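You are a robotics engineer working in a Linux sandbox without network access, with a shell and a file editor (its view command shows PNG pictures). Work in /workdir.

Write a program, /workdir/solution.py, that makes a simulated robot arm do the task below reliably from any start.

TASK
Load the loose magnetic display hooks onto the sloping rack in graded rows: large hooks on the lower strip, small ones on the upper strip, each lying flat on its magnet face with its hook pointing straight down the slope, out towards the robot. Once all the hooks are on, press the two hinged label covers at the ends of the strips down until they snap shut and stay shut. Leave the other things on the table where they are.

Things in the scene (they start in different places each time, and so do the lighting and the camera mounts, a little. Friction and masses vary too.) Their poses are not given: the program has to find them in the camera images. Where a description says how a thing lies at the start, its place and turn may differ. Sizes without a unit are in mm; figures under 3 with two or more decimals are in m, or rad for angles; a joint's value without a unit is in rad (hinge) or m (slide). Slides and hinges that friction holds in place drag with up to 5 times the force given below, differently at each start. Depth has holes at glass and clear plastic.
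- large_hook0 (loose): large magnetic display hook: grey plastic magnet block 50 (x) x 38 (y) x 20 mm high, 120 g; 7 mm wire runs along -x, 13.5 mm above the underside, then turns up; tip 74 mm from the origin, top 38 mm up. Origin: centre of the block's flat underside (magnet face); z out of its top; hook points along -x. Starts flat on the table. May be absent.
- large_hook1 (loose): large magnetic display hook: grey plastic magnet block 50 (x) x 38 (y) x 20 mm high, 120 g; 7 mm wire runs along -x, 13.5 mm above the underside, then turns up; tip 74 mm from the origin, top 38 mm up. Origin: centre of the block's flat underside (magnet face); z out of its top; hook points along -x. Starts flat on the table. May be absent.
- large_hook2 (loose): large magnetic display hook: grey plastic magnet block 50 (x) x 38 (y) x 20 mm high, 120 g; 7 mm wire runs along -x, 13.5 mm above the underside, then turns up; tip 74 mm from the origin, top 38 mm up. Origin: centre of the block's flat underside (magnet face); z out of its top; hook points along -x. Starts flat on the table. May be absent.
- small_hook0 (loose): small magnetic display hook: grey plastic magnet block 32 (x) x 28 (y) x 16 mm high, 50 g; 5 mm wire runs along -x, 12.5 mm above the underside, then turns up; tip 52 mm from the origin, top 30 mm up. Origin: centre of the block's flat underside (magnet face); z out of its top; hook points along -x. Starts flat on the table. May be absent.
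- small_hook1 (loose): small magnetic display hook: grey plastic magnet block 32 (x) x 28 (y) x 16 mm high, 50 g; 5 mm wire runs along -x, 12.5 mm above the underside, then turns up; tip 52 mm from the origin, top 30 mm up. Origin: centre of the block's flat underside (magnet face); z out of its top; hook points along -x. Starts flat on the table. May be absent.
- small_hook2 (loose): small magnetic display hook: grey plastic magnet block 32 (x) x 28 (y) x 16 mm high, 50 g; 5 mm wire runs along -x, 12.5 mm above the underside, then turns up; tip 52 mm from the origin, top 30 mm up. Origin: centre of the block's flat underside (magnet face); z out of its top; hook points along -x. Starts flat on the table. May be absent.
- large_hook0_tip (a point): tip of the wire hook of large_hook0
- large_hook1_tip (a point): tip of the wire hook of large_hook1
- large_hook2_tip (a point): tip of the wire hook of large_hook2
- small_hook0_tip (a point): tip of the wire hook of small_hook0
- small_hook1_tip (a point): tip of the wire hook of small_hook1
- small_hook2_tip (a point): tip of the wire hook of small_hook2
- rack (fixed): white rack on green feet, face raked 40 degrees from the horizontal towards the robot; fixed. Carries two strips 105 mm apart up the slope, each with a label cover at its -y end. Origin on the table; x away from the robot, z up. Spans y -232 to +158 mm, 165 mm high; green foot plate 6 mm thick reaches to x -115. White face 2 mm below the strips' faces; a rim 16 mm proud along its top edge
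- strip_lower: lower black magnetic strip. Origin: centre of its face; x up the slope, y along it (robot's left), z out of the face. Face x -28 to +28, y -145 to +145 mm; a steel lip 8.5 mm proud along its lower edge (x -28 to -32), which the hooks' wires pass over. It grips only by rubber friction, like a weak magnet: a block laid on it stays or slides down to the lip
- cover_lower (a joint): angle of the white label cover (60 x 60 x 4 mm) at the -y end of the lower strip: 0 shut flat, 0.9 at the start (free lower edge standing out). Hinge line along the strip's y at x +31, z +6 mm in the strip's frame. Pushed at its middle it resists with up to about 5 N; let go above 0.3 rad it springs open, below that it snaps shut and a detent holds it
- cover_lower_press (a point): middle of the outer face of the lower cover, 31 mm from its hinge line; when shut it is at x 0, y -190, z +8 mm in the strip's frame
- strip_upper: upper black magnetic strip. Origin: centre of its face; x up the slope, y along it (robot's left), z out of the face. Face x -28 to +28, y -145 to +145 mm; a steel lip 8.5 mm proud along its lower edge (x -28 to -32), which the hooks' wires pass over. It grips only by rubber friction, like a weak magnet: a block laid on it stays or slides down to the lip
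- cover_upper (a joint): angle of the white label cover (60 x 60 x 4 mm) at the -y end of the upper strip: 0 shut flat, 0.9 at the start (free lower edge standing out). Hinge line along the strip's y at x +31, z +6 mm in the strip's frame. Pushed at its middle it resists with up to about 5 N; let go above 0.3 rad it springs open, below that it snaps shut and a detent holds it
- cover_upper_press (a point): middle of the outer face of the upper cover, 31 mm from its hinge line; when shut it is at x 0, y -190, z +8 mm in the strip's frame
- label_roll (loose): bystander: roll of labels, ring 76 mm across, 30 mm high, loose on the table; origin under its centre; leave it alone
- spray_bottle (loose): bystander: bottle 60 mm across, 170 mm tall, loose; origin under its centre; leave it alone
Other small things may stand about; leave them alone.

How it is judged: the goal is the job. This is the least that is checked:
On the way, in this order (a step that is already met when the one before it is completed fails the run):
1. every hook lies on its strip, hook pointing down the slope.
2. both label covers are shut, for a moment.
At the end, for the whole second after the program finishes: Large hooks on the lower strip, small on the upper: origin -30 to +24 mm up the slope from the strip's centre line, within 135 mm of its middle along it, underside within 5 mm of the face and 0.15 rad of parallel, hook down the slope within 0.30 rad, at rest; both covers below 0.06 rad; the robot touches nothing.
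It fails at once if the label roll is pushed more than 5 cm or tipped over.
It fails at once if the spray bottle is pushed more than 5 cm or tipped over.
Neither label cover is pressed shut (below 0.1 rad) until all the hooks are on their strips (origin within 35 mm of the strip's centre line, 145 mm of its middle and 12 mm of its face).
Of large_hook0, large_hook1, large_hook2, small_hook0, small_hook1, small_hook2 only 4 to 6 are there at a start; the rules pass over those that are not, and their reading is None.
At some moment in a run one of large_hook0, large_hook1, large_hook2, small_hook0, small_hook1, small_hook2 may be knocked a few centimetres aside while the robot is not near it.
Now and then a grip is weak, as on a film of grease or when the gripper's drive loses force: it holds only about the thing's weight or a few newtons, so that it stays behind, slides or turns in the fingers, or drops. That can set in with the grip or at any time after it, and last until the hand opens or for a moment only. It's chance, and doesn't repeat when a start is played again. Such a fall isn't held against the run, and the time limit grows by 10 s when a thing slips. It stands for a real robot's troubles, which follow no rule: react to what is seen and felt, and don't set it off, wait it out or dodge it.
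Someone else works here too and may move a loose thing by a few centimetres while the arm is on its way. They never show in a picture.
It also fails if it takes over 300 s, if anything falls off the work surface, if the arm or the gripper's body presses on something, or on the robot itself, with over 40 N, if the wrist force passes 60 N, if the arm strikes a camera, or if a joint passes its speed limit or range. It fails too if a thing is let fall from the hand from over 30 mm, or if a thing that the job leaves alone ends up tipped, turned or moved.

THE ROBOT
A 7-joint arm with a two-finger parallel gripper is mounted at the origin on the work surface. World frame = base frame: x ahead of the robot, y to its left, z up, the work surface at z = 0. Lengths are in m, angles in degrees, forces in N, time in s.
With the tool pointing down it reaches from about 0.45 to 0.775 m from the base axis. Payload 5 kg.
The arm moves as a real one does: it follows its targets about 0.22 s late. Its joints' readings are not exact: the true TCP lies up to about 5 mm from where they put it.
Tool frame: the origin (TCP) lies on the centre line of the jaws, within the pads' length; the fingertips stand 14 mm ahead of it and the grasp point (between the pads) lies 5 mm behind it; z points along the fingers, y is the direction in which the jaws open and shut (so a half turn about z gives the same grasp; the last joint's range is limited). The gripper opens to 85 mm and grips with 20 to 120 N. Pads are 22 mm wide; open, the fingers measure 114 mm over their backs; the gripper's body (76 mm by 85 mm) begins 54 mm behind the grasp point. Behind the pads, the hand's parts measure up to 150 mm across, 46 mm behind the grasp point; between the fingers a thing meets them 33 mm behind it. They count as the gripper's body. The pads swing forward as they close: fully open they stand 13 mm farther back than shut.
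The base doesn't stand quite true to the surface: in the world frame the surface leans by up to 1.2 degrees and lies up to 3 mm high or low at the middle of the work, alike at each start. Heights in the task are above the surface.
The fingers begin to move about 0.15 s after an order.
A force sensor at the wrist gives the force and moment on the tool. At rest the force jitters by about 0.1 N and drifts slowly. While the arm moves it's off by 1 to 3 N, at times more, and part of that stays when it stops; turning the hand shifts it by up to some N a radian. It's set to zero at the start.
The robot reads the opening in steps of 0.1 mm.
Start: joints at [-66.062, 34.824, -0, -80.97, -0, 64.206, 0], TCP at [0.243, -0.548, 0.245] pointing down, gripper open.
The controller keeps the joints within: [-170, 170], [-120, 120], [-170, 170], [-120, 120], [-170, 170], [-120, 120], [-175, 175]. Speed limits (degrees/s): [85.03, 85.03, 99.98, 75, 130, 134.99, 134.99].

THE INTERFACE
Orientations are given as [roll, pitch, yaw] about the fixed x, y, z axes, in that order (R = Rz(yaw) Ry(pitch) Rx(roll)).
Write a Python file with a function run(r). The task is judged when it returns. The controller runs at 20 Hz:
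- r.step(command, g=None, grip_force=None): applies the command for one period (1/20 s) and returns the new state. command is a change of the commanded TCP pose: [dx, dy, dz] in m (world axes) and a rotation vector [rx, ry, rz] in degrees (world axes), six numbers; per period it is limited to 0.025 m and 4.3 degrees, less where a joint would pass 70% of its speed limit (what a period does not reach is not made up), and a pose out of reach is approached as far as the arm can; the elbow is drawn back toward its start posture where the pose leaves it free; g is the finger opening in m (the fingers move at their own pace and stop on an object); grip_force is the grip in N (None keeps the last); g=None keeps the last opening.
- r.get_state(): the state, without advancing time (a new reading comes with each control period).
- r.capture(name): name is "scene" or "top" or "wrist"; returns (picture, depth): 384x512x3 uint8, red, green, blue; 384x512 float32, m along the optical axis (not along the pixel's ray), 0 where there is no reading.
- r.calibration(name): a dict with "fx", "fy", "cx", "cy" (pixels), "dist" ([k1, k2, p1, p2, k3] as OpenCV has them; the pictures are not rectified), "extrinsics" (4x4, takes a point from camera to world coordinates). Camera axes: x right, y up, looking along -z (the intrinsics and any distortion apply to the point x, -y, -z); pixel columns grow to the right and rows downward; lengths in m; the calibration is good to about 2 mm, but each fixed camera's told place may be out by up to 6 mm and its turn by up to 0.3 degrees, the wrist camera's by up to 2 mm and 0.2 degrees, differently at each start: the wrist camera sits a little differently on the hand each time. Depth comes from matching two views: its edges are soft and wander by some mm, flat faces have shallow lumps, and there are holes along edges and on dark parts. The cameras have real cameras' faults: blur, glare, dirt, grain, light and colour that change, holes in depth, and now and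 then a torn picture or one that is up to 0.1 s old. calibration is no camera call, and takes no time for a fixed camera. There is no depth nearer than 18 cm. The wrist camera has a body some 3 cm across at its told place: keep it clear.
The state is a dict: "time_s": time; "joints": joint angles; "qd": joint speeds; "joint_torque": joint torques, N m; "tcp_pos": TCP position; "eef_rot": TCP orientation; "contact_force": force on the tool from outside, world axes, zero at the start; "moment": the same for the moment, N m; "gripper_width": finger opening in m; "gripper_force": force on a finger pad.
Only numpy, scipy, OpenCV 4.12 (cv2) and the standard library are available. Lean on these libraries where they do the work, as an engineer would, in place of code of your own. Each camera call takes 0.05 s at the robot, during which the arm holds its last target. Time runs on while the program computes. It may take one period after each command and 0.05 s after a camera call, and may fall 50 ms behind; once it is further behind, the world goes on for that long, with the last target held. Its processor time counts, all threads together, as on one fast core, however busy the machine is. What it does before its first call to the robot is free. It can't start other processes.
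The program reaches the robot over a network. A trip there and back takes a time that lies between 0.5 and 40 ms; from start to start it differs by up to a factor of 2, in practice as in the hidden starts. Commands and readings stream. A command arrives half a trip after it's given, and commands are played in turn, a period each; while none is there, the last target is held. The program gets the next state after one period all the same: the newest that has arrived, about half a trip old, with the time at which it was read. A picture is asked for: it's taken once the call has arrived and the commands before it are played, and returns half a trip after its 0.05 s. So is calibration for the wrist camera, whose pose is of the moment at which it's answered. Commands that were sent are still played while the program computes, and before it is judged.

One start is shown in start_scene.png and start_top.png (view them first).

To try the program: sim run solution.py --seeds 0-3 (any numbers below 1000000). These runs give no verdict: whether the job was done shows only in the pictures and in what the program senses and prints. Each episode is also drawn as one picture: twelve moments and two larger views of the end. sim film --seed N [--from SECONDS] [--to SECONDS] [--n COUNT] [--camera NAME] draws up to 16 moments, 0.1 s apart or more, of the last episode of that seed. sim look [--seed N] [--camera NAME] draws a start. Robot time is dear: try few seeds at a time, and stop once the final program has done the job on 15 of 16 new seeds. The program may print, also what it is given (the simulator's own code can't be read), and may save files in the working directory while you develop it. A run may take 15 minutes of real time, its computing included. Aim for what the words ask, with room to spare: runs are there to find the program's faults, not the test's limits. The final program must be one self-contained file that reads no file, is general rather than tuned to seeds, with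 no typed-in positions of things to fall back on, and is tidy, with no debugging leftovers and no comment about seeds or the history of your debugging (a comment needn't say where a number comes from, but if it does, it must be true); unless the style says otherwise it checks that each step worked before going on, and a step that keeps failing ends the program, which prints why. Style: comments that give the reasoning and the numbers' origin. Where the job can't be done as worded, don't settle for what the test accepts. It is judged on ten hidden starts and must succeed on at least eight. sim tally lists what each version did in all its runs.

View /workdir/start_scene.png

View /workdir/start_top.png

```bash
cd /workdir; ls -la; sim --help; sim run --help; sim look --help; sim film --help; nproc; python3 -c "import cv2,scipy,numpy;print(cv2.__version__,scipy.__version__,numpy.__version__)"; python3 -c "import matplotlib"
```

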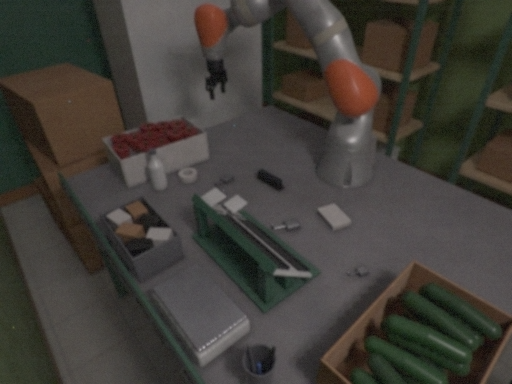

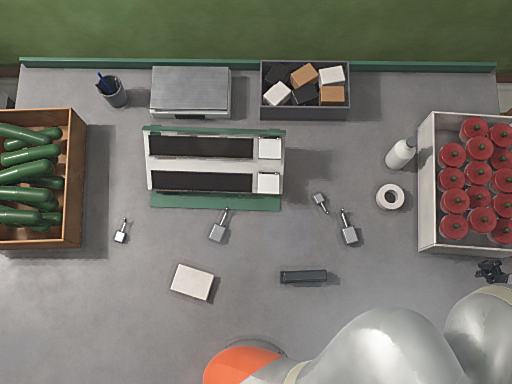

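```text
total 560
drwxr-xr-x  3 agent agent   4096 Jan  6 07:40 .
drwxr-xr-x 23 root  root    4096 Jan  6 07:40 ..
drwxr-xr-x  2 agent agent   4096 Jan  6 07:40 pics
-rw-r--r--  1 agent agent 278538 Jan  1  1970 start_scene.png
-rw-r--r--  1 agent agent 274529 Jan  1  1970 start_top.png
usage: sim [-h] {run,look,film,tally} ...

positional arguments:
  {run,look,film,tally}

options:
  -h, --help            show this help message and exit
usage: sim run [-h] [--seeds SEEDS] [--film] program

positional arguments:
  program

options:
  -h, --help     show this help message and exit
  --seeds SEEDS
  --film
usage: sim look [-h] [--seed SEED] [--camera CAMERA]

options:
  -h, --help       show this help message and exit
  --seed SEED
  --camera CAMERA
usage: sim film [-h] [--seed SEED] [--from START] [--to STOP] [--n N]
                [--camera CAMERA]

options:
  -h, --help       show this help message and exit
  --seed SEED
  --from START
  --to STOP
  --n N
  --camera CAMERA
4
4.12.0 1.16.1 2.3.5
Traceback (most recent call last):
  File "<string>", line 1, in <module>
    import matplotlib
ModuleNotFoundError: No module named 'matplotlib'
```

```bash
cd /workdir; mkdir -p d; cat > p0.py <<'E'
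import numpy as np, pickle, os, time
def run(r):
    s=r.get_state(); print(s)
    D={}
    for n in ('top','scene','wrist'):
        c=r.calibration(n); print(n,c)
        D[n]=(c,[r.capture(n) for i in range(4)])
    print(r.get_state()['time_s'])
    D['s']=s
    pickle.dump(D,open('d/start_%d.pkl'%(time.time()*1000%1e8),'wb'))
E
sim run p0.py --seeds 0-5; ls d pics
```

```text
seed 0: ran (2.08 s)
  peaks (forces smoothed over 0.04 s; joint_speed as a share of its limit): {'wrist_N': 0.03, 'joint_speed': 0.0}
  printed:
    {'time_s': 0.0, 'joints': array([-6.60621279e+01,  3.48243312e+01,  1.83945958e-04, -8.09703371e+01,
            8.67302528e-06,  6.42054592e+01,  1.77560418e-04]), 'qd': array([-0.09186669, -0.02469322, -0.07103637,  0.0102379 ,  0.03323625,
            0.1322221 ,  0.01035576]), 'joint_torque': array([-8.62692088e-02, -5.84349923e+01, -5.69138674e-01,  2.37425051e+01,
           -6.44403505e-01,  3.64534014e-02,  1.31464488e-02]), 'tcp_pos': array([ 0.24344478, -0.54838097,  0.24532192]), 'eef_rot': array([-1.79999887e+02,  1.27503797e-04, -6.60621582e+01]), 'contact_force': array([0., 0., 0.]), 'moment': array([-0.00142449, -0.00092141, -0.00214265]), 'gripper_force': 0.0, 'gripper_width': 0.085426}
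    top {'fx': 486.6346666666667, 'fy': 486.12266666666665, 'cx': 252.25733333333332, 'cy': 194.01733333333334, 'dist': array([0., 0., 0., 0., 0.]), 'extrinsics': array([[-0.02193642,  0.9733688 , -0.22819284,  0.19360883],
           [-0.9997518 , -0.02046909,  0.00879518,  0.0117536 ],
           [ 0.00389005,  0.22832914,  0.97357623,  1.40168808],
           [ 0.        ,  0.        ,  0.        ,  1.        ]])}
    scene {'fx': 343.84000000000003, 'fy': 343.68000000000006, 'cx': 256.3, 'cy': 191.82, 'dist': array([-0.028 ,  0.0185,  0.    ,  0.    ,  0.    ]), 'extrinsics': array([[-0.77388089, -0.3946855 ,  0.49530972,  1.04708479],
           [ 0.63333026, -0.48359927,  0.60417261,  0.70841172],
           [ 0.00107325,  0.78125227,  0.6242145 ,  0.82135769],
           [ 0.        ,  0.        ,  0.        ,  1.        ]])}
    wrist {'fx': 348.144, 'fy': 347.704, 'cx': 262.476, 'cy': 194.988, 'dist': array([-5.493e-02,  6.111e-02, -2.000e-05,  1.050e-03, -2.057e-02]), 'extrinsics': array([[-9.13673627e-01,  3.83849079e-01,  1.33642760e-01,
             2.58907814e-01],
           [-4.06448647e-01, -8.62886441e-01, -3.00377241e-01,
            -6.35422442e-01],
           [ 1.89978485e-05, -3.28765683e-01,  9.44411523e-01,
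             3.73887647e-01],
           [ 0.00000000e+00,  0.00000000e+00,  0.00000000e+00,
             1.00000000e+00]])}
    0.775
seed 1: ran (2.16 s)
  peaks (forces smoothed over 0.04 s; joint_speed as a share of its limit): {'wrist_N': 0.03, 'joint_speed': 0.0}
  printed:
    {'time_s': 0.0, 'joints': array([-6.60620129e+01,  3.48244366e+01,  2.35846480e-05, -8.09704515e+01,
            4.11557884e-05,  6.42057633e+01, -4.97222248e-05]), 'qd': array([-0.07933786,  0.00712552,  0.09242656,  0.08435784,  0.04399108,
            0.06718769,  0.03490203]), 'joint_torque': array([-8.43553942e-02, -5.84207517e+01, -5.62292699e-01,  2.37594570e+01,
           -6.31718161e-01,  4.19227887e-02,  1.29234793e-02]), 'tcp_pos': array([ 0.24344352, -0.54837864,  0.2453201 ]), 'eef_rot': array([-1.79999949e+02,  6.51493218e-04, -6.60619617e+01]), 'contact_force': array([0., 0., 0.]), 'moment': array([ 0.00211439, -0.00483763,  0.00143126]), 'gripper_force': 0.0, 'gripper_width': 0.085426}
    top {'fx': 486.6346666666667, 'fy': 486.12266666666665, 'cx': 252.25733333333332, 'cy': 194.01733333333334, 'dist': array([0., 0., 0., 0., 0.]), 'extrinsics': array([[-0.03649692,  0.97164177, -0.23362417,  0.17512258],
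           [-0.99933037, -0.03609473,  0.00599825,  0.02214377],
           [-0.00260445,  0.23368664,  0.97230847,  1.42325696],
           [ 0.        ,  0.        ,  0.        ,  1.        ]])}
    scene {'fx': 343.84000000000003, 'fy': 343.68000000000006, 'cx': 256.3, 'cy': 191.82, 'dist': array([-0.028 ,  0.0185,  0.    ,  0.    ,  0.    ]), 'extrinsics': array([[-0.75886929, -0.40183428,  0.5124906 ,  1.05044175],
           [ 0.65124116, -0.4663883 ,  0.59863753,  0.68451011],
           [-0.00153346,  0.78804261,  0.61561879,  0.78470534],
           [ 0.        ,  0.        ,  0.        ,  1.        ]])}
    wrist {'fx': 348.144, 'fy': 347.704, 'cx': 262.476, 'cy': 194.988, 'dist': array([-5.493e-02,  6.111e-02, -2.000e-05,  1.050e-03, -2.057e-02]), 'extrinsics': array([[-9.13673594e-01,  3.83849124e-01,  1.33642860e-01,
             2.58907768e-01],
           [-4.06448722e-01, -8.62886452e-01, -3.00377109e-01,
            -6.35422711e-01],
           [ 1.91229524e-05, -3.28765603e-01,  9.44411551e-01,
             3.73890237e-01],
           [ 0.00000000e+00,  0.00000000e+00,  0.00000000e+00,
             1.00000000e+00]])}
    0.85
seed 2: ran (2.14 s)
  peaks (forces smoothed over 0.04 s; joint_speed as a share of its limit): {'wrist_N': 0.03, 'joint_speed': 0.0}
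  printed:
    {'time_s': 0.0, 'joints': array([-6.60618581e+01,  3.48244406e+01,  9.75404276e-05, -8.09703478e+01,
           -8.39486515e-05,  6.42058556e+01,  2.69105522e-05]), 'qd': array([ 0.04722047,  0.04130999,  0.05126586, -0.05222403,  0.03341442,
            0.02347084,  0.00841762]), 'joint_torque': array([-8.65261146e-02, -5.84338230e+01, -5.83576399e-01,  2.37423498e+01,
           -6.40502142e-01,  3.74198905e-02, -2.25700957e-03]), 'tcp_pos': array([ 0.24344529, -0.54837825,  0.24532071]), 'eef_rot': array([ 1.79999980e+02,  6.43945158e-04, -6.60617684e+01]), 'contact_force': array([0., 0., 0.]), 'moment': array([ 0.0005325 ,  0.0027781 , -0.00151306]), 'gripper_force': 0.0, 'gripper_width': 0.085426}
    top {'fx': 486.6346666666667, 'fy': 486.12266666666665, 'cx': 252.25733333333332, 'cy': 194.01733333333334, 'dist': array([0., 0., 0., 0., 0.]), 'extrinsics': array([[-0.08433503,  0.96940792, -0.23051223,  0.18636043],
           [-0.99639934, -0.08002075,  0.02801856,  0.03866143],
           [ 0.00871565,  0.23204518,  0.97266596,  1.43007963],
           [ 0.        ,  0.        ,  0.        ,  1.        ]])}
    scene {'fx': 343.84000000000003, 'fy': 343.68000000000006, 'cx': 256.3, 'cy': 191.82, 'dist': array([-0.028 ,  0.0185,  0.    ,  0.    ,  0.    ]), 'extrinsics': array([[-0.76697981, -0.40880196,  0.4945937 ,  1.06585837],
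           [ 0.64109668, -0.45558645,  0.61760508,  0.71586033],
           [-0.02714798,  0.79077301,  0.61150719,  0.80623769],
           [ 0.        ,  0.        ,  0.        ,  1.        ]])}
    wrist {'fx': 348.144, 'fy': 347.704, 'cx': 262.476, 'cy': 194.988, 'dist': array([-5.493e-02,  6.111e-02, -2.000e-05,  1.050e-03, -2.057e-02]), 'extrinsics': array([[-9.13673634e-01,  3.83849047e-01,  1.33642805e-01,
             2.58909180e-01],
           [-4.06448632e-01, -8.62886552e-01, -3.00376943e-01,
            -6.35419243e-01],
           [ 1.91756109e-05, -3.28765428e-01,  9.44411612e-01,
             3.73892137e-01],
           [ 0.00000000e+00,  0.00000000e+00,  0.00000000e+00,
             1.00000000e+00]])}
    0.8333
seed 3: ran (2.13 s)
  peaks (forces smoothed over 0.04 s; joint_speed as a share of its limit): {'wrist_N': 0.03, 'joint_speed': 0.0}
  printed:
    {'time_s': 0.0, 'joints': array([-6.60619696e+01,  3.48244199e+01, -1.73091361e-05, -8.09703609e+01,
            1.95917752e-04,  6.42057028e+01,  6.31696141e-05]), 'qd': array([ 0.00249776,  0.05821956, -0.01698737, -0.0322755 , -0.00809486,
           -0.04997782, -0.00275545]), 'joint_torque': array([-7.20681956e-02, -5.84277417e+01, -5.76141540e-01,  2.37293445e+01,
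           -6.40872371e-01,  4.56854910e-02,  1.58955530e-02]), 'tcp_pos': array([ 0.24344463, -0.54837931,  0.24532084]), 'eef_rot': array([-1.79999833e+02,  4.83483147e-04, -6.60621323e+01]), 'contact_force': array([0., 0., 0.]), 'moment': array([-0.00140722, -0.00195629, -0.00299151]), 'gripper_force': 0.0, 'gripper_width': 0.085426}
    top {'fx': 486.6346666666667, 'fy': 486.12266666666665, 'cx': 252.25733333333332, 'cy': 194.01733333333334, 'dist': array([0., 0., 0., 0., 0.]), 'extrinsics': array([[ 0.08049559,  0.97540617, -0.20519079,  0.20044684],
           [-0.99664788,  0.08178048, -0.00222516,  0.02265489],
           [ 0.01461016,  0.20468209,  0.97871946,  1.4289282 ],
           [ 0.        ,  0.        ,  0.        ,  1.        ]])}
    scene {'fx': 343.84000000000003, 'fy': 343.68000000000006, 'cx': 256.3, 'cy': 191.82, 'dist': array([-0.028 ,  0.0185,  0.    ,  0.    ,  0.    ]), 'extrinsics': array([[-0.76698506, -0.40503288,  0.49767689,  1.06567134],
           [ 0.64150939, -0.46694218,  0.60863019,  0.69904674],
           [-0.0141289 ,  0.78607466,  0.61797007,  0.80853891],
           [ 0.        ,  0.        ,  0.        ,  1.        ]])}
    wrist {'fx': 348.144, 'fy': 347.704, 'cx': 262.476, 'cy': 194.988, 'dist': array([-5.493e-02,  6.111e-02, -2.000e-05,  1.050e-03, -2.057e-02]), 'extrinsics': array([[-9.13673620e-01,  3.83849060e-01,  1.33642862e-01,
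             2.58908288e-01],
           [-4.06448662e-01, -8.62886412e-01, -3.00377305e-01,
            -6.35421259e-01],
           [ 1.90632852e-05, -3.28765782e-01,  9.44411489e-01,
             3.73889484e-01],
           [ 0.00000000e+00,  0.00000000e+00,  0.00000000e+00,
             1.00000000e+00]])}
    0.825
seed 4: ran (2.14 s)
  peaks (forces smoothed over 0.04 s; joint_speed as a share of its limit): {'wrist_N': 0.03, 'joint_speed': 0.0}
  printed:
    {'time_s': 0.0, 'joints': array([-6.60619858e+01,  3.48244415e+01,  6.50697117e-05, -8.09702687e+01,
            6.51422834e-05,  6.42056949e+01, -1.86361358e-04]), 'qd': array([-0.03096061, -0.02725668, -0.0394133 ,  0.03044444,  0.02476525,
           -0.01500945, -0.00297759]), 'joint_torque': array([-8.14156287e-02, -5.84453479e+01, -5.81345516e-01,  2.37449613e+01,
           -6.47350596e-01,  5.61673481e-02, -5.70679267e-03]), 'tcp_pos': array([ 0.24344497, -0.54837996,  0.24532119]), 'eef_rot': array([-1.79999904e+02,  4.05037453e-04, -6.60617744e+01]), 'contact_force': array([0., 0., 0.]), 'moment': array([ 0.00555648, -0.00399089,  0.00596702]), 'gripper_force': 0.0, 'gripper_width': 0.085426}
    top {'fx': 486.6346666666667, 'fy': 486.12266666666665, 'cx': 252.25733333333332, 'cy': 194.01733333333334, 'dist': array([0., 0., 0., 0., 0.]), 'extrinsics': array([[ 0.07463437,  0.96885969, -0.23609451,  0.177666  ],
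           [-0.99717428,  0.07454054, -0.00933586,  0.00982346],
           [ 0.00855347,  0.23612415,  0.97168525,  1.42441544],
           [ 0.        ,  0.        ,  0.        ,  1.        ]])}
    scene {'fx': 343.84000000000003, 'fy': 343.68000000000006, 'cx': 256.3, 'cy': 191.82, 'dist': array([-0.028 ,  0.0185,  0.    ,  0.    ,  0.    ]), 'extrinsics': array([[-0.75385763, -0.40441063,  0.51783271,  1.06234018],
           [ 0.65690063, -0.44780327,  0.60659195,  0.72403783],
           [-0.01342505,  0.7974486 ,  0.60323751,  0.80844521],
           [ 0.        ,  0.        ,  0.        ,  1.        ]])}
    wrist {'fx': 348.144, 'fy': 347.704, 'cx': 262.476, 'cy': 194.988, 'dist': array([-5.493e-02,  6.111e-02, -2.000e-05,  1.050e-03, -2.057e-02]), 'extrinsics': array([[-9.13673634e-01,  3.83849047e-01,  1.33642805e-01,
             2.58907282e-01],
           [-4.06448632e-01, -8.62886552e-01, -3.00376943e-01,
            -6.35424138e-01],
           [ 1.91756109e-05, -3.28765428e-01,  9.44411612e-01,
             3.73890493e-01],
           [ 0.00000000e+00,  0.00000000e+00,  0.00000000e+00,
             1.00000000e+00]])}
    0.8333
seed 5: ran (2.22 s)
  peaks (forces smoothed over 0.04 s; joint_speed as a share of its limit): {'wrist_N': 0.03, 'joint_speed': 0.0}
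  printed:
    {'time_s': 0.0, 'joints': array([-6.60619610e+01,  3.48243195e+01,  3.51702864e-05, -8.09705362e+01,
            8.69861286e-05,  6.42055504e+01, -2.21188729e-04]), 'qd': array([-0.04821254, -0.06515715,  0.0259746 ,  0.00890228,  0.0296709 ,
           -0.10590654, -0.05265254]), 'joint_torque': array([-7.54759109e-02, -5.84488067e+01, -5.68293783e-01,  2.37227897e+01,
           -6.49920345e-01,  3.38832611e-02,  1.89578215e-02]), 'tcp_pos': array([ 0.24344455, -0.54837885,  0.24532079]), 'eef_rot': array([-1.79999902e+02,  4.06182833e-04, -6.60617488e+01]), 'contact_force': array([0., 0., 0.]), 'moment': array([-0.00046959,  0.00125693,  0.00201488]), 'gripper_force': 0.0, 'gripper_width': 0.085426}
    top {'fx': 486.6346666666667, 'fy': 486.12266666666665, 'cx': 252.25733333333332, 'cy': 194.01733333333334, 'dist': array([0., 0., 0., 0., 0.]), 'extrinsics': array([[-0.0891532 ,  0.97043987, -0.22427252,  0.18693547],
           [-0.99601451, -0.08627369,  0.02262627,  0.03332363],
           [ 0.00260862,  0.22539589,  0.97426377,  1.41299306],
           [ 0.        ,  0.        ,  0.        ,  1.        ]])}
    scene {'fx': 343.84000000000003, 'fy': 343.68000000000006, 'cx': 256.3, 'cy': 191.82, 'dist': array([-0.028 ,  0.0185,  0.    ,  0.    ,  0.    ]), 'extrinsics': array([[-0.78869721, -0.36972007,  0.4911861 ,  1.05357773],
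           [ 0.61467783, -0.48892586,  0.61896903,  0.6954094 ],
           [ 0.01130831,  0.79010036,  0.61287319,  0.80884863],
           [ 0.        ,  0.        ,  0.        ,  1.        ]])}
    wrist {'fx': 348.144, 'fy': 347.704, 'cx': 262.476, 'cy': 194.988, 'dist': array([-5.493e-02,  6.111e-02, -2.000e-05,  1.050e-03, -2.057e-02]), 'extrinsics': array([[-9.13673669e-01,  3.83849021e-01,  1.33642644e-01,
             2.58909247e-01],
           [-4.06448553e-01, -8.62886524e-01, -3.00377130e-01,
            -6.35418894e-01],
           [ 1.89696240e-05, -3.28765534e-01,  9.44411575e-01,
             3.73890561e-01],
           [ 0.00000000e+00,  0.00000000e+00,  0.00000000e+00,
             1.00000000e+00]])}
    0.9083
6 run
d:
start_21301372.pkl
start_21301419.pkl
start_21301421.pkl
start_21301471.pkl
start_21308905.pkl
start_21309179.pkl

pics:
```

```bash
cd /workdir; cat > v.py <<'E'
import pickle,glob,cv2,numpy as np
fs=sorted(glob.glob('d/start*'))
T=[];Dp=[]
for f in fs:
    D=pickle.load(open(f,'rb'))
    c,im=D['top']
    T.append(im[0][0][:,:,::-1])
    d=im[0][1]; v,u=np.mgrid[:384,:512]
    P=np.stack([(u-c['cx'])/c['fx']*d,-(v-c['cy'])/c['fy']*d,-d],-1)@c['extrinsics'][:3,:3].T+c['extrinsics'][:3,3]
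    z=cv2.applyColorMap(np.clip((P[...,2]+.02)/.12*255,0,255).astype('u1'),cv2.COLORMAP_TURBO); z[d==0]=0
    Dp.append(z)
cv2.imwrite('a.png',np.vstack([np.hstack(T[:3]),np.hstack(T[3:])]))
cv2.imwrite('b.png',np.vstack([np.hstack(Dp[:3]),np.hstack(Dp[3:])]))
cv2.imwrite('c.png',D['wrist'][1][0][0][:,:,::-1])
E
python3 v.py
```

View /workdir/a.png

View /workdir/b.png

View /workdir/c.png

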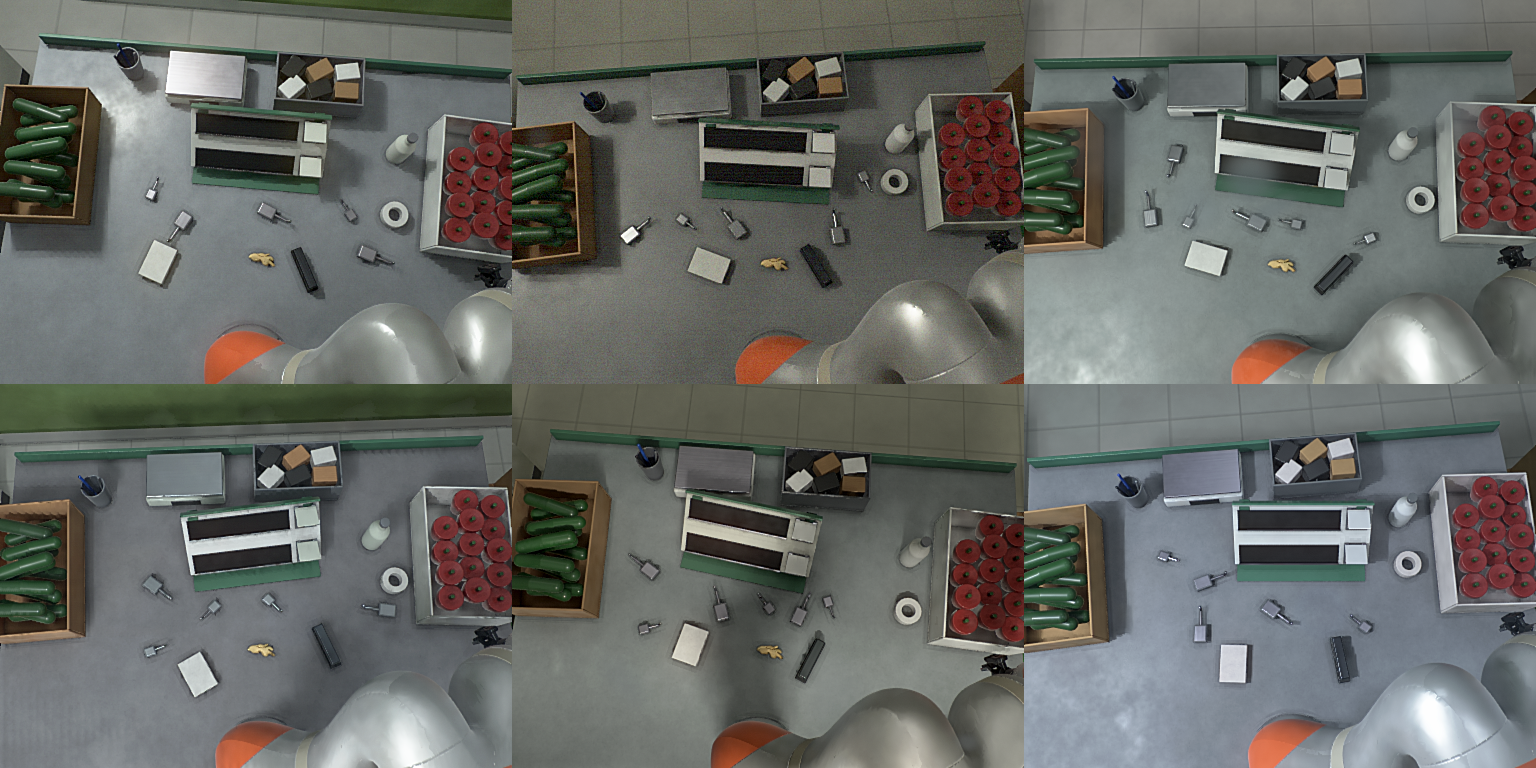

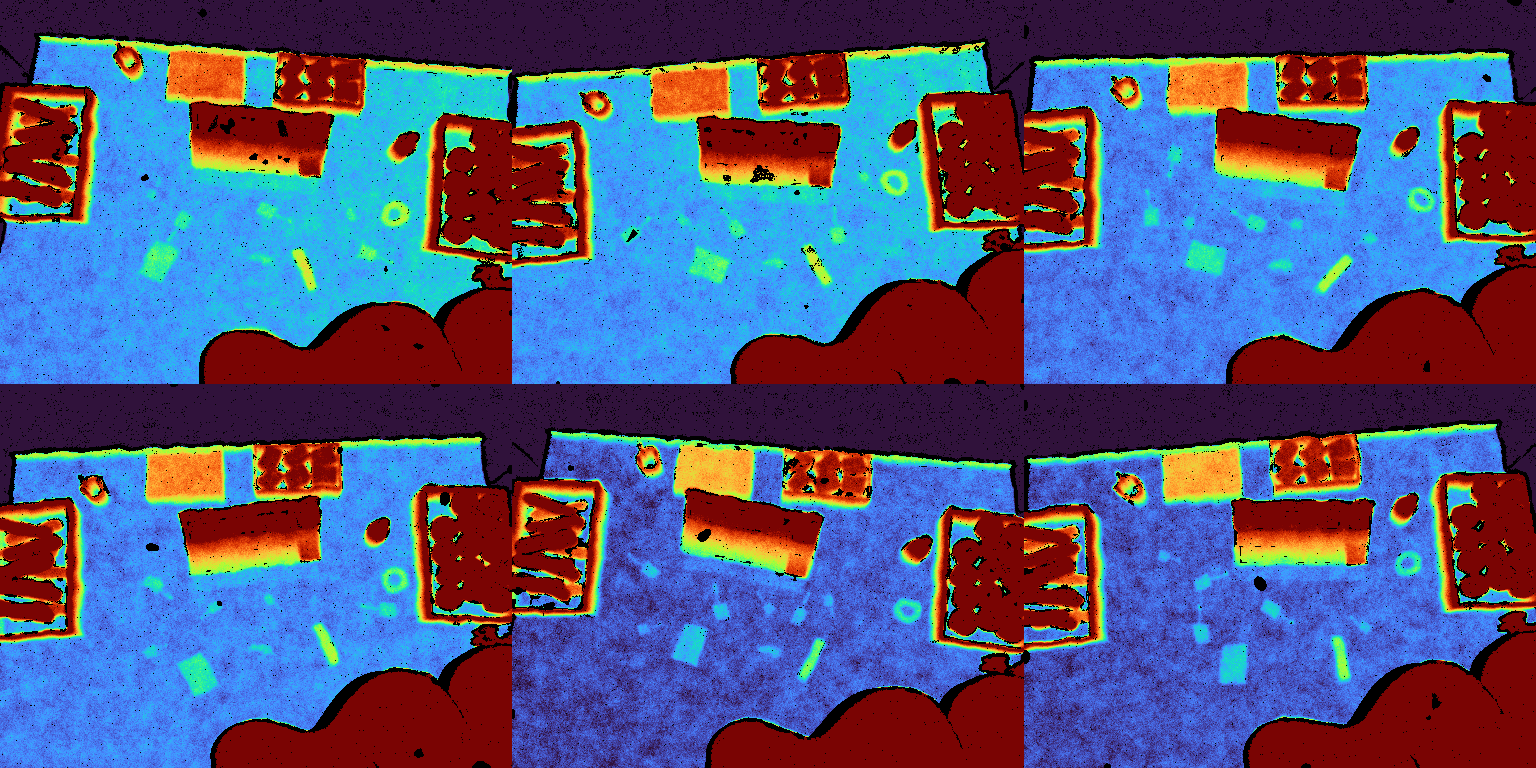

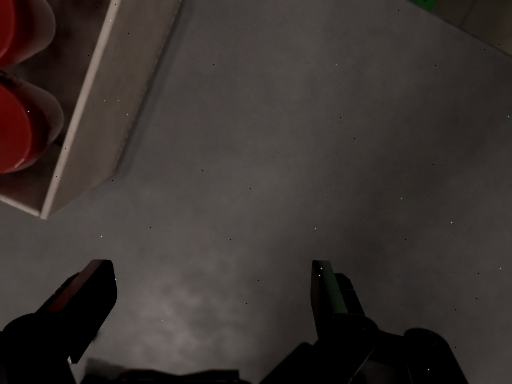

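```bash
cd /workdir; cat > p1.py <<'E'
import numpy as np, pickle, time
from scipy.spatial.transform import Rotation as Ro
def RR(yaw,tilt=0): return Ro.from_euler('z',yaw,degrees=True)*Ro.from_euler('y',-tilt,degrees=True)*Ro.from_euler('x',180,degrees=True)
def run(r):
    s=r.get_state()
    D={'v':[]}
    for n in ('top','scene'):
        D[n]=(r.calibration(n),[r.capture(n) for i in range(4)])
    cur=[s['tcp_pos'].copy(),Ro.from_euler('xyz',s['eef_rot'],degrees=True)]
    def go(p,R,T):
        p=np.array(p);n=int(T*20);dp=p-cur[0];dr=(R*cur[1].inv()).as_rotvec(degrees=True)
        u=np.linspace(0,1,n+1);u=(1-np.cos(np.pi*u))/2
        for d in np.diff(u): s=r.step(np.r_[dp*d,dr*d])
        cur[:]=p,R
        o=[]
        for i in range(14):
            s=r.step(np.zeros(6)); o.append(np.linalg.norm(s['tcp_pos']-p)*1e3)
        print(np.round(o,1),np.round(s['joints'],1),np.round((Ro.from_euler('xyz',s['eef_rot'],degrees=True)*R.inv()).as_rotvec(degrees=True),2),s['contact_force'].round(2))
        D['v'].append((s,r.calibration('wrist'),[r.capture('wrist') for i in range(3)]))
    go([.45,-.3,.3],RR(-30),2)
    go([.5,0,.3],RR(0),2)
    go([.45,.3,.3],RR(30),2)
    go([.45,.3,.15],RR(30),1.5)
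    go([.48,.1,.15],RR(0),1.5)
    go([.48,-.1,.15],RR(0),1.5)
    go([.48,-.1,.3],RR(0),1.5)
    go([.6,0,.3],RR(0,20),2)
    go([.58,0,.25],RR(0,40),2)
    go([.5,0.1,.25],RR(0,0),2)
    go([.5,0.1,.25],RR(150,0),3)
    pickle.dump(D,open('d/sur_%d.pkl'%(time.time()*1000%1e8),'wb'))
E
sim run p1.py --seeds 0-2; ls d pics
```

```text
seed 0: ran (32.84 s, 0.05 s of it while the program computed)
  peaks (forces smoothed over 0.04 s; joint_speed as a share of its limit): {'wrist_N': 0.82, 'joint_speed': 0.54}
  printed:
    [8.8 5.9 3.8 2.4 1.5 1.  0.6 0.4 0.2 0.1 0.1 0.1 0.  0. ] [-39.5  24.5   7.9 -88.8  -3.6  66.9  -0.9] [-0. -0. -0.] [-0.77 -0.16 -0.17]
    [8.2 5.5 3.5 2.3 1.4 0.9 0.6 0.3 0.2 0.1 0.1 0.  0.  0. ] [ -9.1  19.6  11.5 -96.1  -4.2  64.8   3.5] [-0.  0. -0.] [-1.26 -0.5  -0.1 ]
    [8.2 5.5 3.6 2.3 1.4 0.9 0.6 0.3 0.2 0.1 0.1 0.1 0.  0. ] [ 24.6  24.7  12.3 -88.8  -5.6  67.    8. ] [-0.  0. -0.] [-1.5  -1.   -0.05]
    [7.  4.7 3.  1.9 1.2 0.8 0.5 0.3 0.2 0.1 0.1 0.  0.  0. ] [ 30.1  35.5   4.9 -96.5  -3.8  48.2   6.6] [-0.  0.  0.] [-1.61 -1.08 -0.28]
    [9.4 6.3 4.1 2.6 1.6 1.1 0.7 0.4 0.3 0.2 0.1 0.1 0.  0. ] [  14.7   30.3   -3.7 -105.6    2.7   44.1    9.6] [-0.  0.  0.] [-1.51 -0.28  0.01]
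    [9.4 6.3 4.1 2.6 1.6 1.  0.6 0.4 0.3 0.2 0.1 0.1 0.  0. ] [  -9.    30.3   -3.5 -105.6    2.5   44.1  -13.8] [-0.  0. -0.] [-1.37  0.02 -0.21]
    [7.1 4.7 3.1 2.  1.2 0.8 0.5 0.3 0.2 0.1 0.1 0.  0.  0. ] [-10.2  18.1  -2.  -97.7   0.7  64.2 -12.3] [-0.  0. -0.] [-1.48 -0.72 -0.01]
    [4.3 2.8 1.9 1.2 0.8 0.5 0.3 0.2 0.1 0.1 0.  0.  0.  0. ] [ -0.7  20.6   0.8 -97.   -0.5  42.5   0.4] [ 0.  0. -0.] [-1.53 -0.1  -0.24]
    [1.4 0.9 0.6 0.4 0.2 0.1 0.1 0.  0.  0.  0.  0.1 0.1 0.1] [-1.000e-01  1.720e+01  1.000e-01 -1.199e+02 -6.000e-01  3.000e+00
      6.000e-01] [-0.   -0.01  0.  ] [-0.85 -0.57 -0.9 ]
    [3.5 2.4 1.5 1.  0.6 0.4 0.3 0.2 0.1 0.1 0.  0.  0.  0. ] [ 11.9  23.7  -0.7 -97.8   0.3  58.5  11. ] [ 0. -0.  0.] [-1.05 -0.44 -0.29]
    [0. 0. 0. 0. 0. 0. 0. 0. 0. 0. 0. 0. 0. 0.] [  -0.6   24.4   15.4  -97.8   -7.4   58.8 -132.7] [-0.  0. -0.] [ 0.32 -2.19  0.08]
seed 1: ran (33.13 s, 0.05 s of it while the program computed)
  peaks (forces smoothed over 0.04 s; joint_speed as a share of its limit): {'wrist_N': 0.83, 'joint_speed': 0.54}
  printed:
    [8.8 5.9 3.8 2.4 1.5 1.  0.6 0.4 0.2 0.1 0.1 0.1 0.  0. ] [-39.6  24.5   7.9 -88.8  -3.6  66.9  -0.9] [-0. -0. -0.] [ 0.37  0.71 -0.04]
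    [8.2 5.5 3.5 2.3 1.4 0.9 0.6 0.4 0.2 0.1 0.1 0.1 0.  0. ] [ -9.1  19.6  11.5 -96.1  -4.2  64.8   3.5] [-0.  0. -0.] [0.16 0.83 0.13]
    [8.2 5.5 3.6 2.3 1.4 0.9 0.6 0.4 0.2 0.1 0.1 0.1 0.  0. ] [ 24.6  24.7  12.3 -88.8  -5.6  67.    8. ] [-0.  0. -0.] [0.15 1.21 0.06]
    [7.  4.7 3.  1.9 1.2 0.8 0.5 0.3 0.2 0.1 0.1 0.  0.  0. ] [ 30.1  35.5   4.9 -96.5  -3.8  48.2   6.6] [-0.  0. -0.] [ 0.21  1.31 -0.02]
    [9.4 6.3 4.1 2.6 1.6 1.1 0.7 0.4 0.3 0.2 0.1 0.1 0.  0. ] [  14.7   30.3   -3.7 -105.6    2.7   44.1    9.5] [-0. -0.  0.] [ 0.33  1.13 -0.34]
    [9.4 6.2 4.  2.6 1.6 1.  0.6 0.4 0.2 0.2 0.1 0.1 0.  0. ] [  -9.1   30.3   -3.4 -105.6    2.4   44.1  -13.8] [-0. -0. -0.] [0.27 0.74 0.06]
    [7.1 4.7 3.1 2.  1.2 0.8 0.5 0.3 0.2 0.1 0.1 0.  0.  0. ] [-10.2  18.1  -1.9 -97.7   0.7  64.2 -12.3] [-0. -0. -0.] [0.43 0.8  0.01]
    [4.3 2.8 1.9 1.2 0.8 0.5 0.3 0.2 0.1 0.1 0.  0.  0.  0. ] [ -0.7  20.6   0.8 -97.   -0.5  42.5   0.4] [ 0.  0. -0.] [0.04 1.17 0.47]
    [1.4 0.9 0.6 0.4 0.2 0.1 0.1 0.1 0.  0.  0.1 0.1 0.1 0.1] [-1.000e-01  1.720e+01  1.000e-01 -1.199e+02 -5.000e-01  3.000e+00
      5.000e-01] [ 0.   -0.01  0.  ] [-0.22  1.07  0.6 ]
    [3.5 2.4 1.5 1.  0.6 0.4 0.3 0.2 0.1 0.1 0.  0.  0.  0. ] [ 11.9  23.7  -0.8 -97.8   0.4  58.5  11. ] [ 0. -0. -0.] [ 0.58  0.81 -0.1 ]
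    [0. 0. 0. 0. 0. 0. 0. 0. 0. 0. 0. 0. 0. 0.] [  -0.6   24.4   15.4  -97.8   -7.3   58.8 -132.7] [-0.  0. -0.] [-1.07  0.86  0.02]
seed 2: ran (33.08 s, 0.06 s of it while the program computed)
  peaks (forces smoothed over 0.04 s; joint_speed as a share of its limit): {'wrist_N': 0.82, 'joint_speed': 0.54}; upsets: ['large_hook0 was moved 19 mm at 16.0 s']
  printed:
    [8.8 5.9 3.8 2.4 1.5 1.  0.6 0.4 0.2 0.2 0.1 0.1 0.  0. ] [-39.6  24.5   7.9 -88.8  -3.6  66.9  -0.9] [-0. -0. -0.] [ 0.08 -0.15 -0.12]
    [8.2 5.5 3.5 2.3 1.4 0.9 0.6 0.4 0.2 0.1 0.1 0.1 0.  0. ] [ -9.1  19.6  11.5 -96.1  -4.2  64.8   3.5] [-0.  0. -0.] [-0.05  0.12  0.21]
    [8.2 5.5 3.6 2.3 1.4 0.9 0.6 0.3 0.2 0.1 0.1 0.1 0.  0. ] [ 24.6  24.7  12.3 -88.8  -5.6  67.    8. ] [-0.  0. -0.] [ 0.01 -0.12 -0.08]
    [7.  4.7 3.  1.9 1.2 0.8 0.5 0.3 0.2 0.1 0.1 0.  0.  0. ] [ 30.1  35.5   4.9 -96.5  -3.8  48.2   6.6] [-0.  0. -0.] [-0.02  0.15  0.21]
    [9.4 6.3 4.1 2.6 1.7 1.1 0.7 0.4 0.3 0.2 0.1 0.1 0.  0. ] [  14.7   30.3   -3.7 -105.6    2.7   44.1    9.6] [-0. -0.  0.] [ 0.31  0.31 -0.31]
    [9.4 6.3 4.  2.6 1.6 1.  0.6 0.4 0.2 0.2 0.1 0.1 0.  0. ] [  -9.1   30.3   -3.4 -105.6    2.5   44.1  -13.8] [-0. -0. -0.] [-0.05  0.25  0.37]
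    [7.1 4.7 3.1 2.  1.2 0.8 0.5 0.3 0.2 0.1 0.1 0.  0.  0. ] [-10.2  18.1  -1.9 -97.7   0.7  64.2 -12.3] [ 0. -0. -0.] [-0.15  0.39  0.13]
    [4.3 2.8 1.9 1.2 0.8 0.5 0.3 0.2 0.1 0.1 0.  0.  0.  0. ] [ -0.7  20.6   0.8 -97.   -0.5  42.5   0.4] [ 0.  0. -0.] [-0.09  0.    0.26]
    [1.4 0.9 0.6 0.4 0.2 0.1 0.1 0.1 0.  0.  0.1 0.1 0.1 0.1] [-1.000e-01  1.720e+01  1.000e-01 -1.199e+02 -5.000e-01  3.000e+00
      5.000e-01] [ 0.   -0.01  0.  ] [0.04 0.1  0.47]
    [3.5 2.4 1.5 1.  0.6 0.4 0.3 0.2 0.1 0.1 0.  0.  0.  0. ] [ 11.9  23.7  -0.8 -97.8   0.4  58.5  11. ] [ 0. -0. -0.] [-0.18 -0.18 -0.07]
    [0. 0. 0. 0. 0. 0. 0. 0. 0. 0. 0. 0. 0. 0.] [  -0.6   24.4   15.4  -97.8   -7.4   58.8 -132.7] [-0.    0.   -0.01] [-0.58 -0.23  0.01]
seed 0 drawn, picture: /workdir/pics/film_9_0.png
seed 1 drawn, picture: /workdir/pics/film_9_1.png
seed 2 drawn, picture: /workdir/pics/film_9_2.png
3 run
d:
start_21301372.pkl
start_21301419.pkl
start_21301421.pkl
start_21301471.pkl
start_21308905.pkl
start_21309179.pkl
sur_21427025.pkl
sur_21427094.pkl
sur_21427102.pkl

pics:
film_9_0.png
film_9_1.png
film_9_2.png
```

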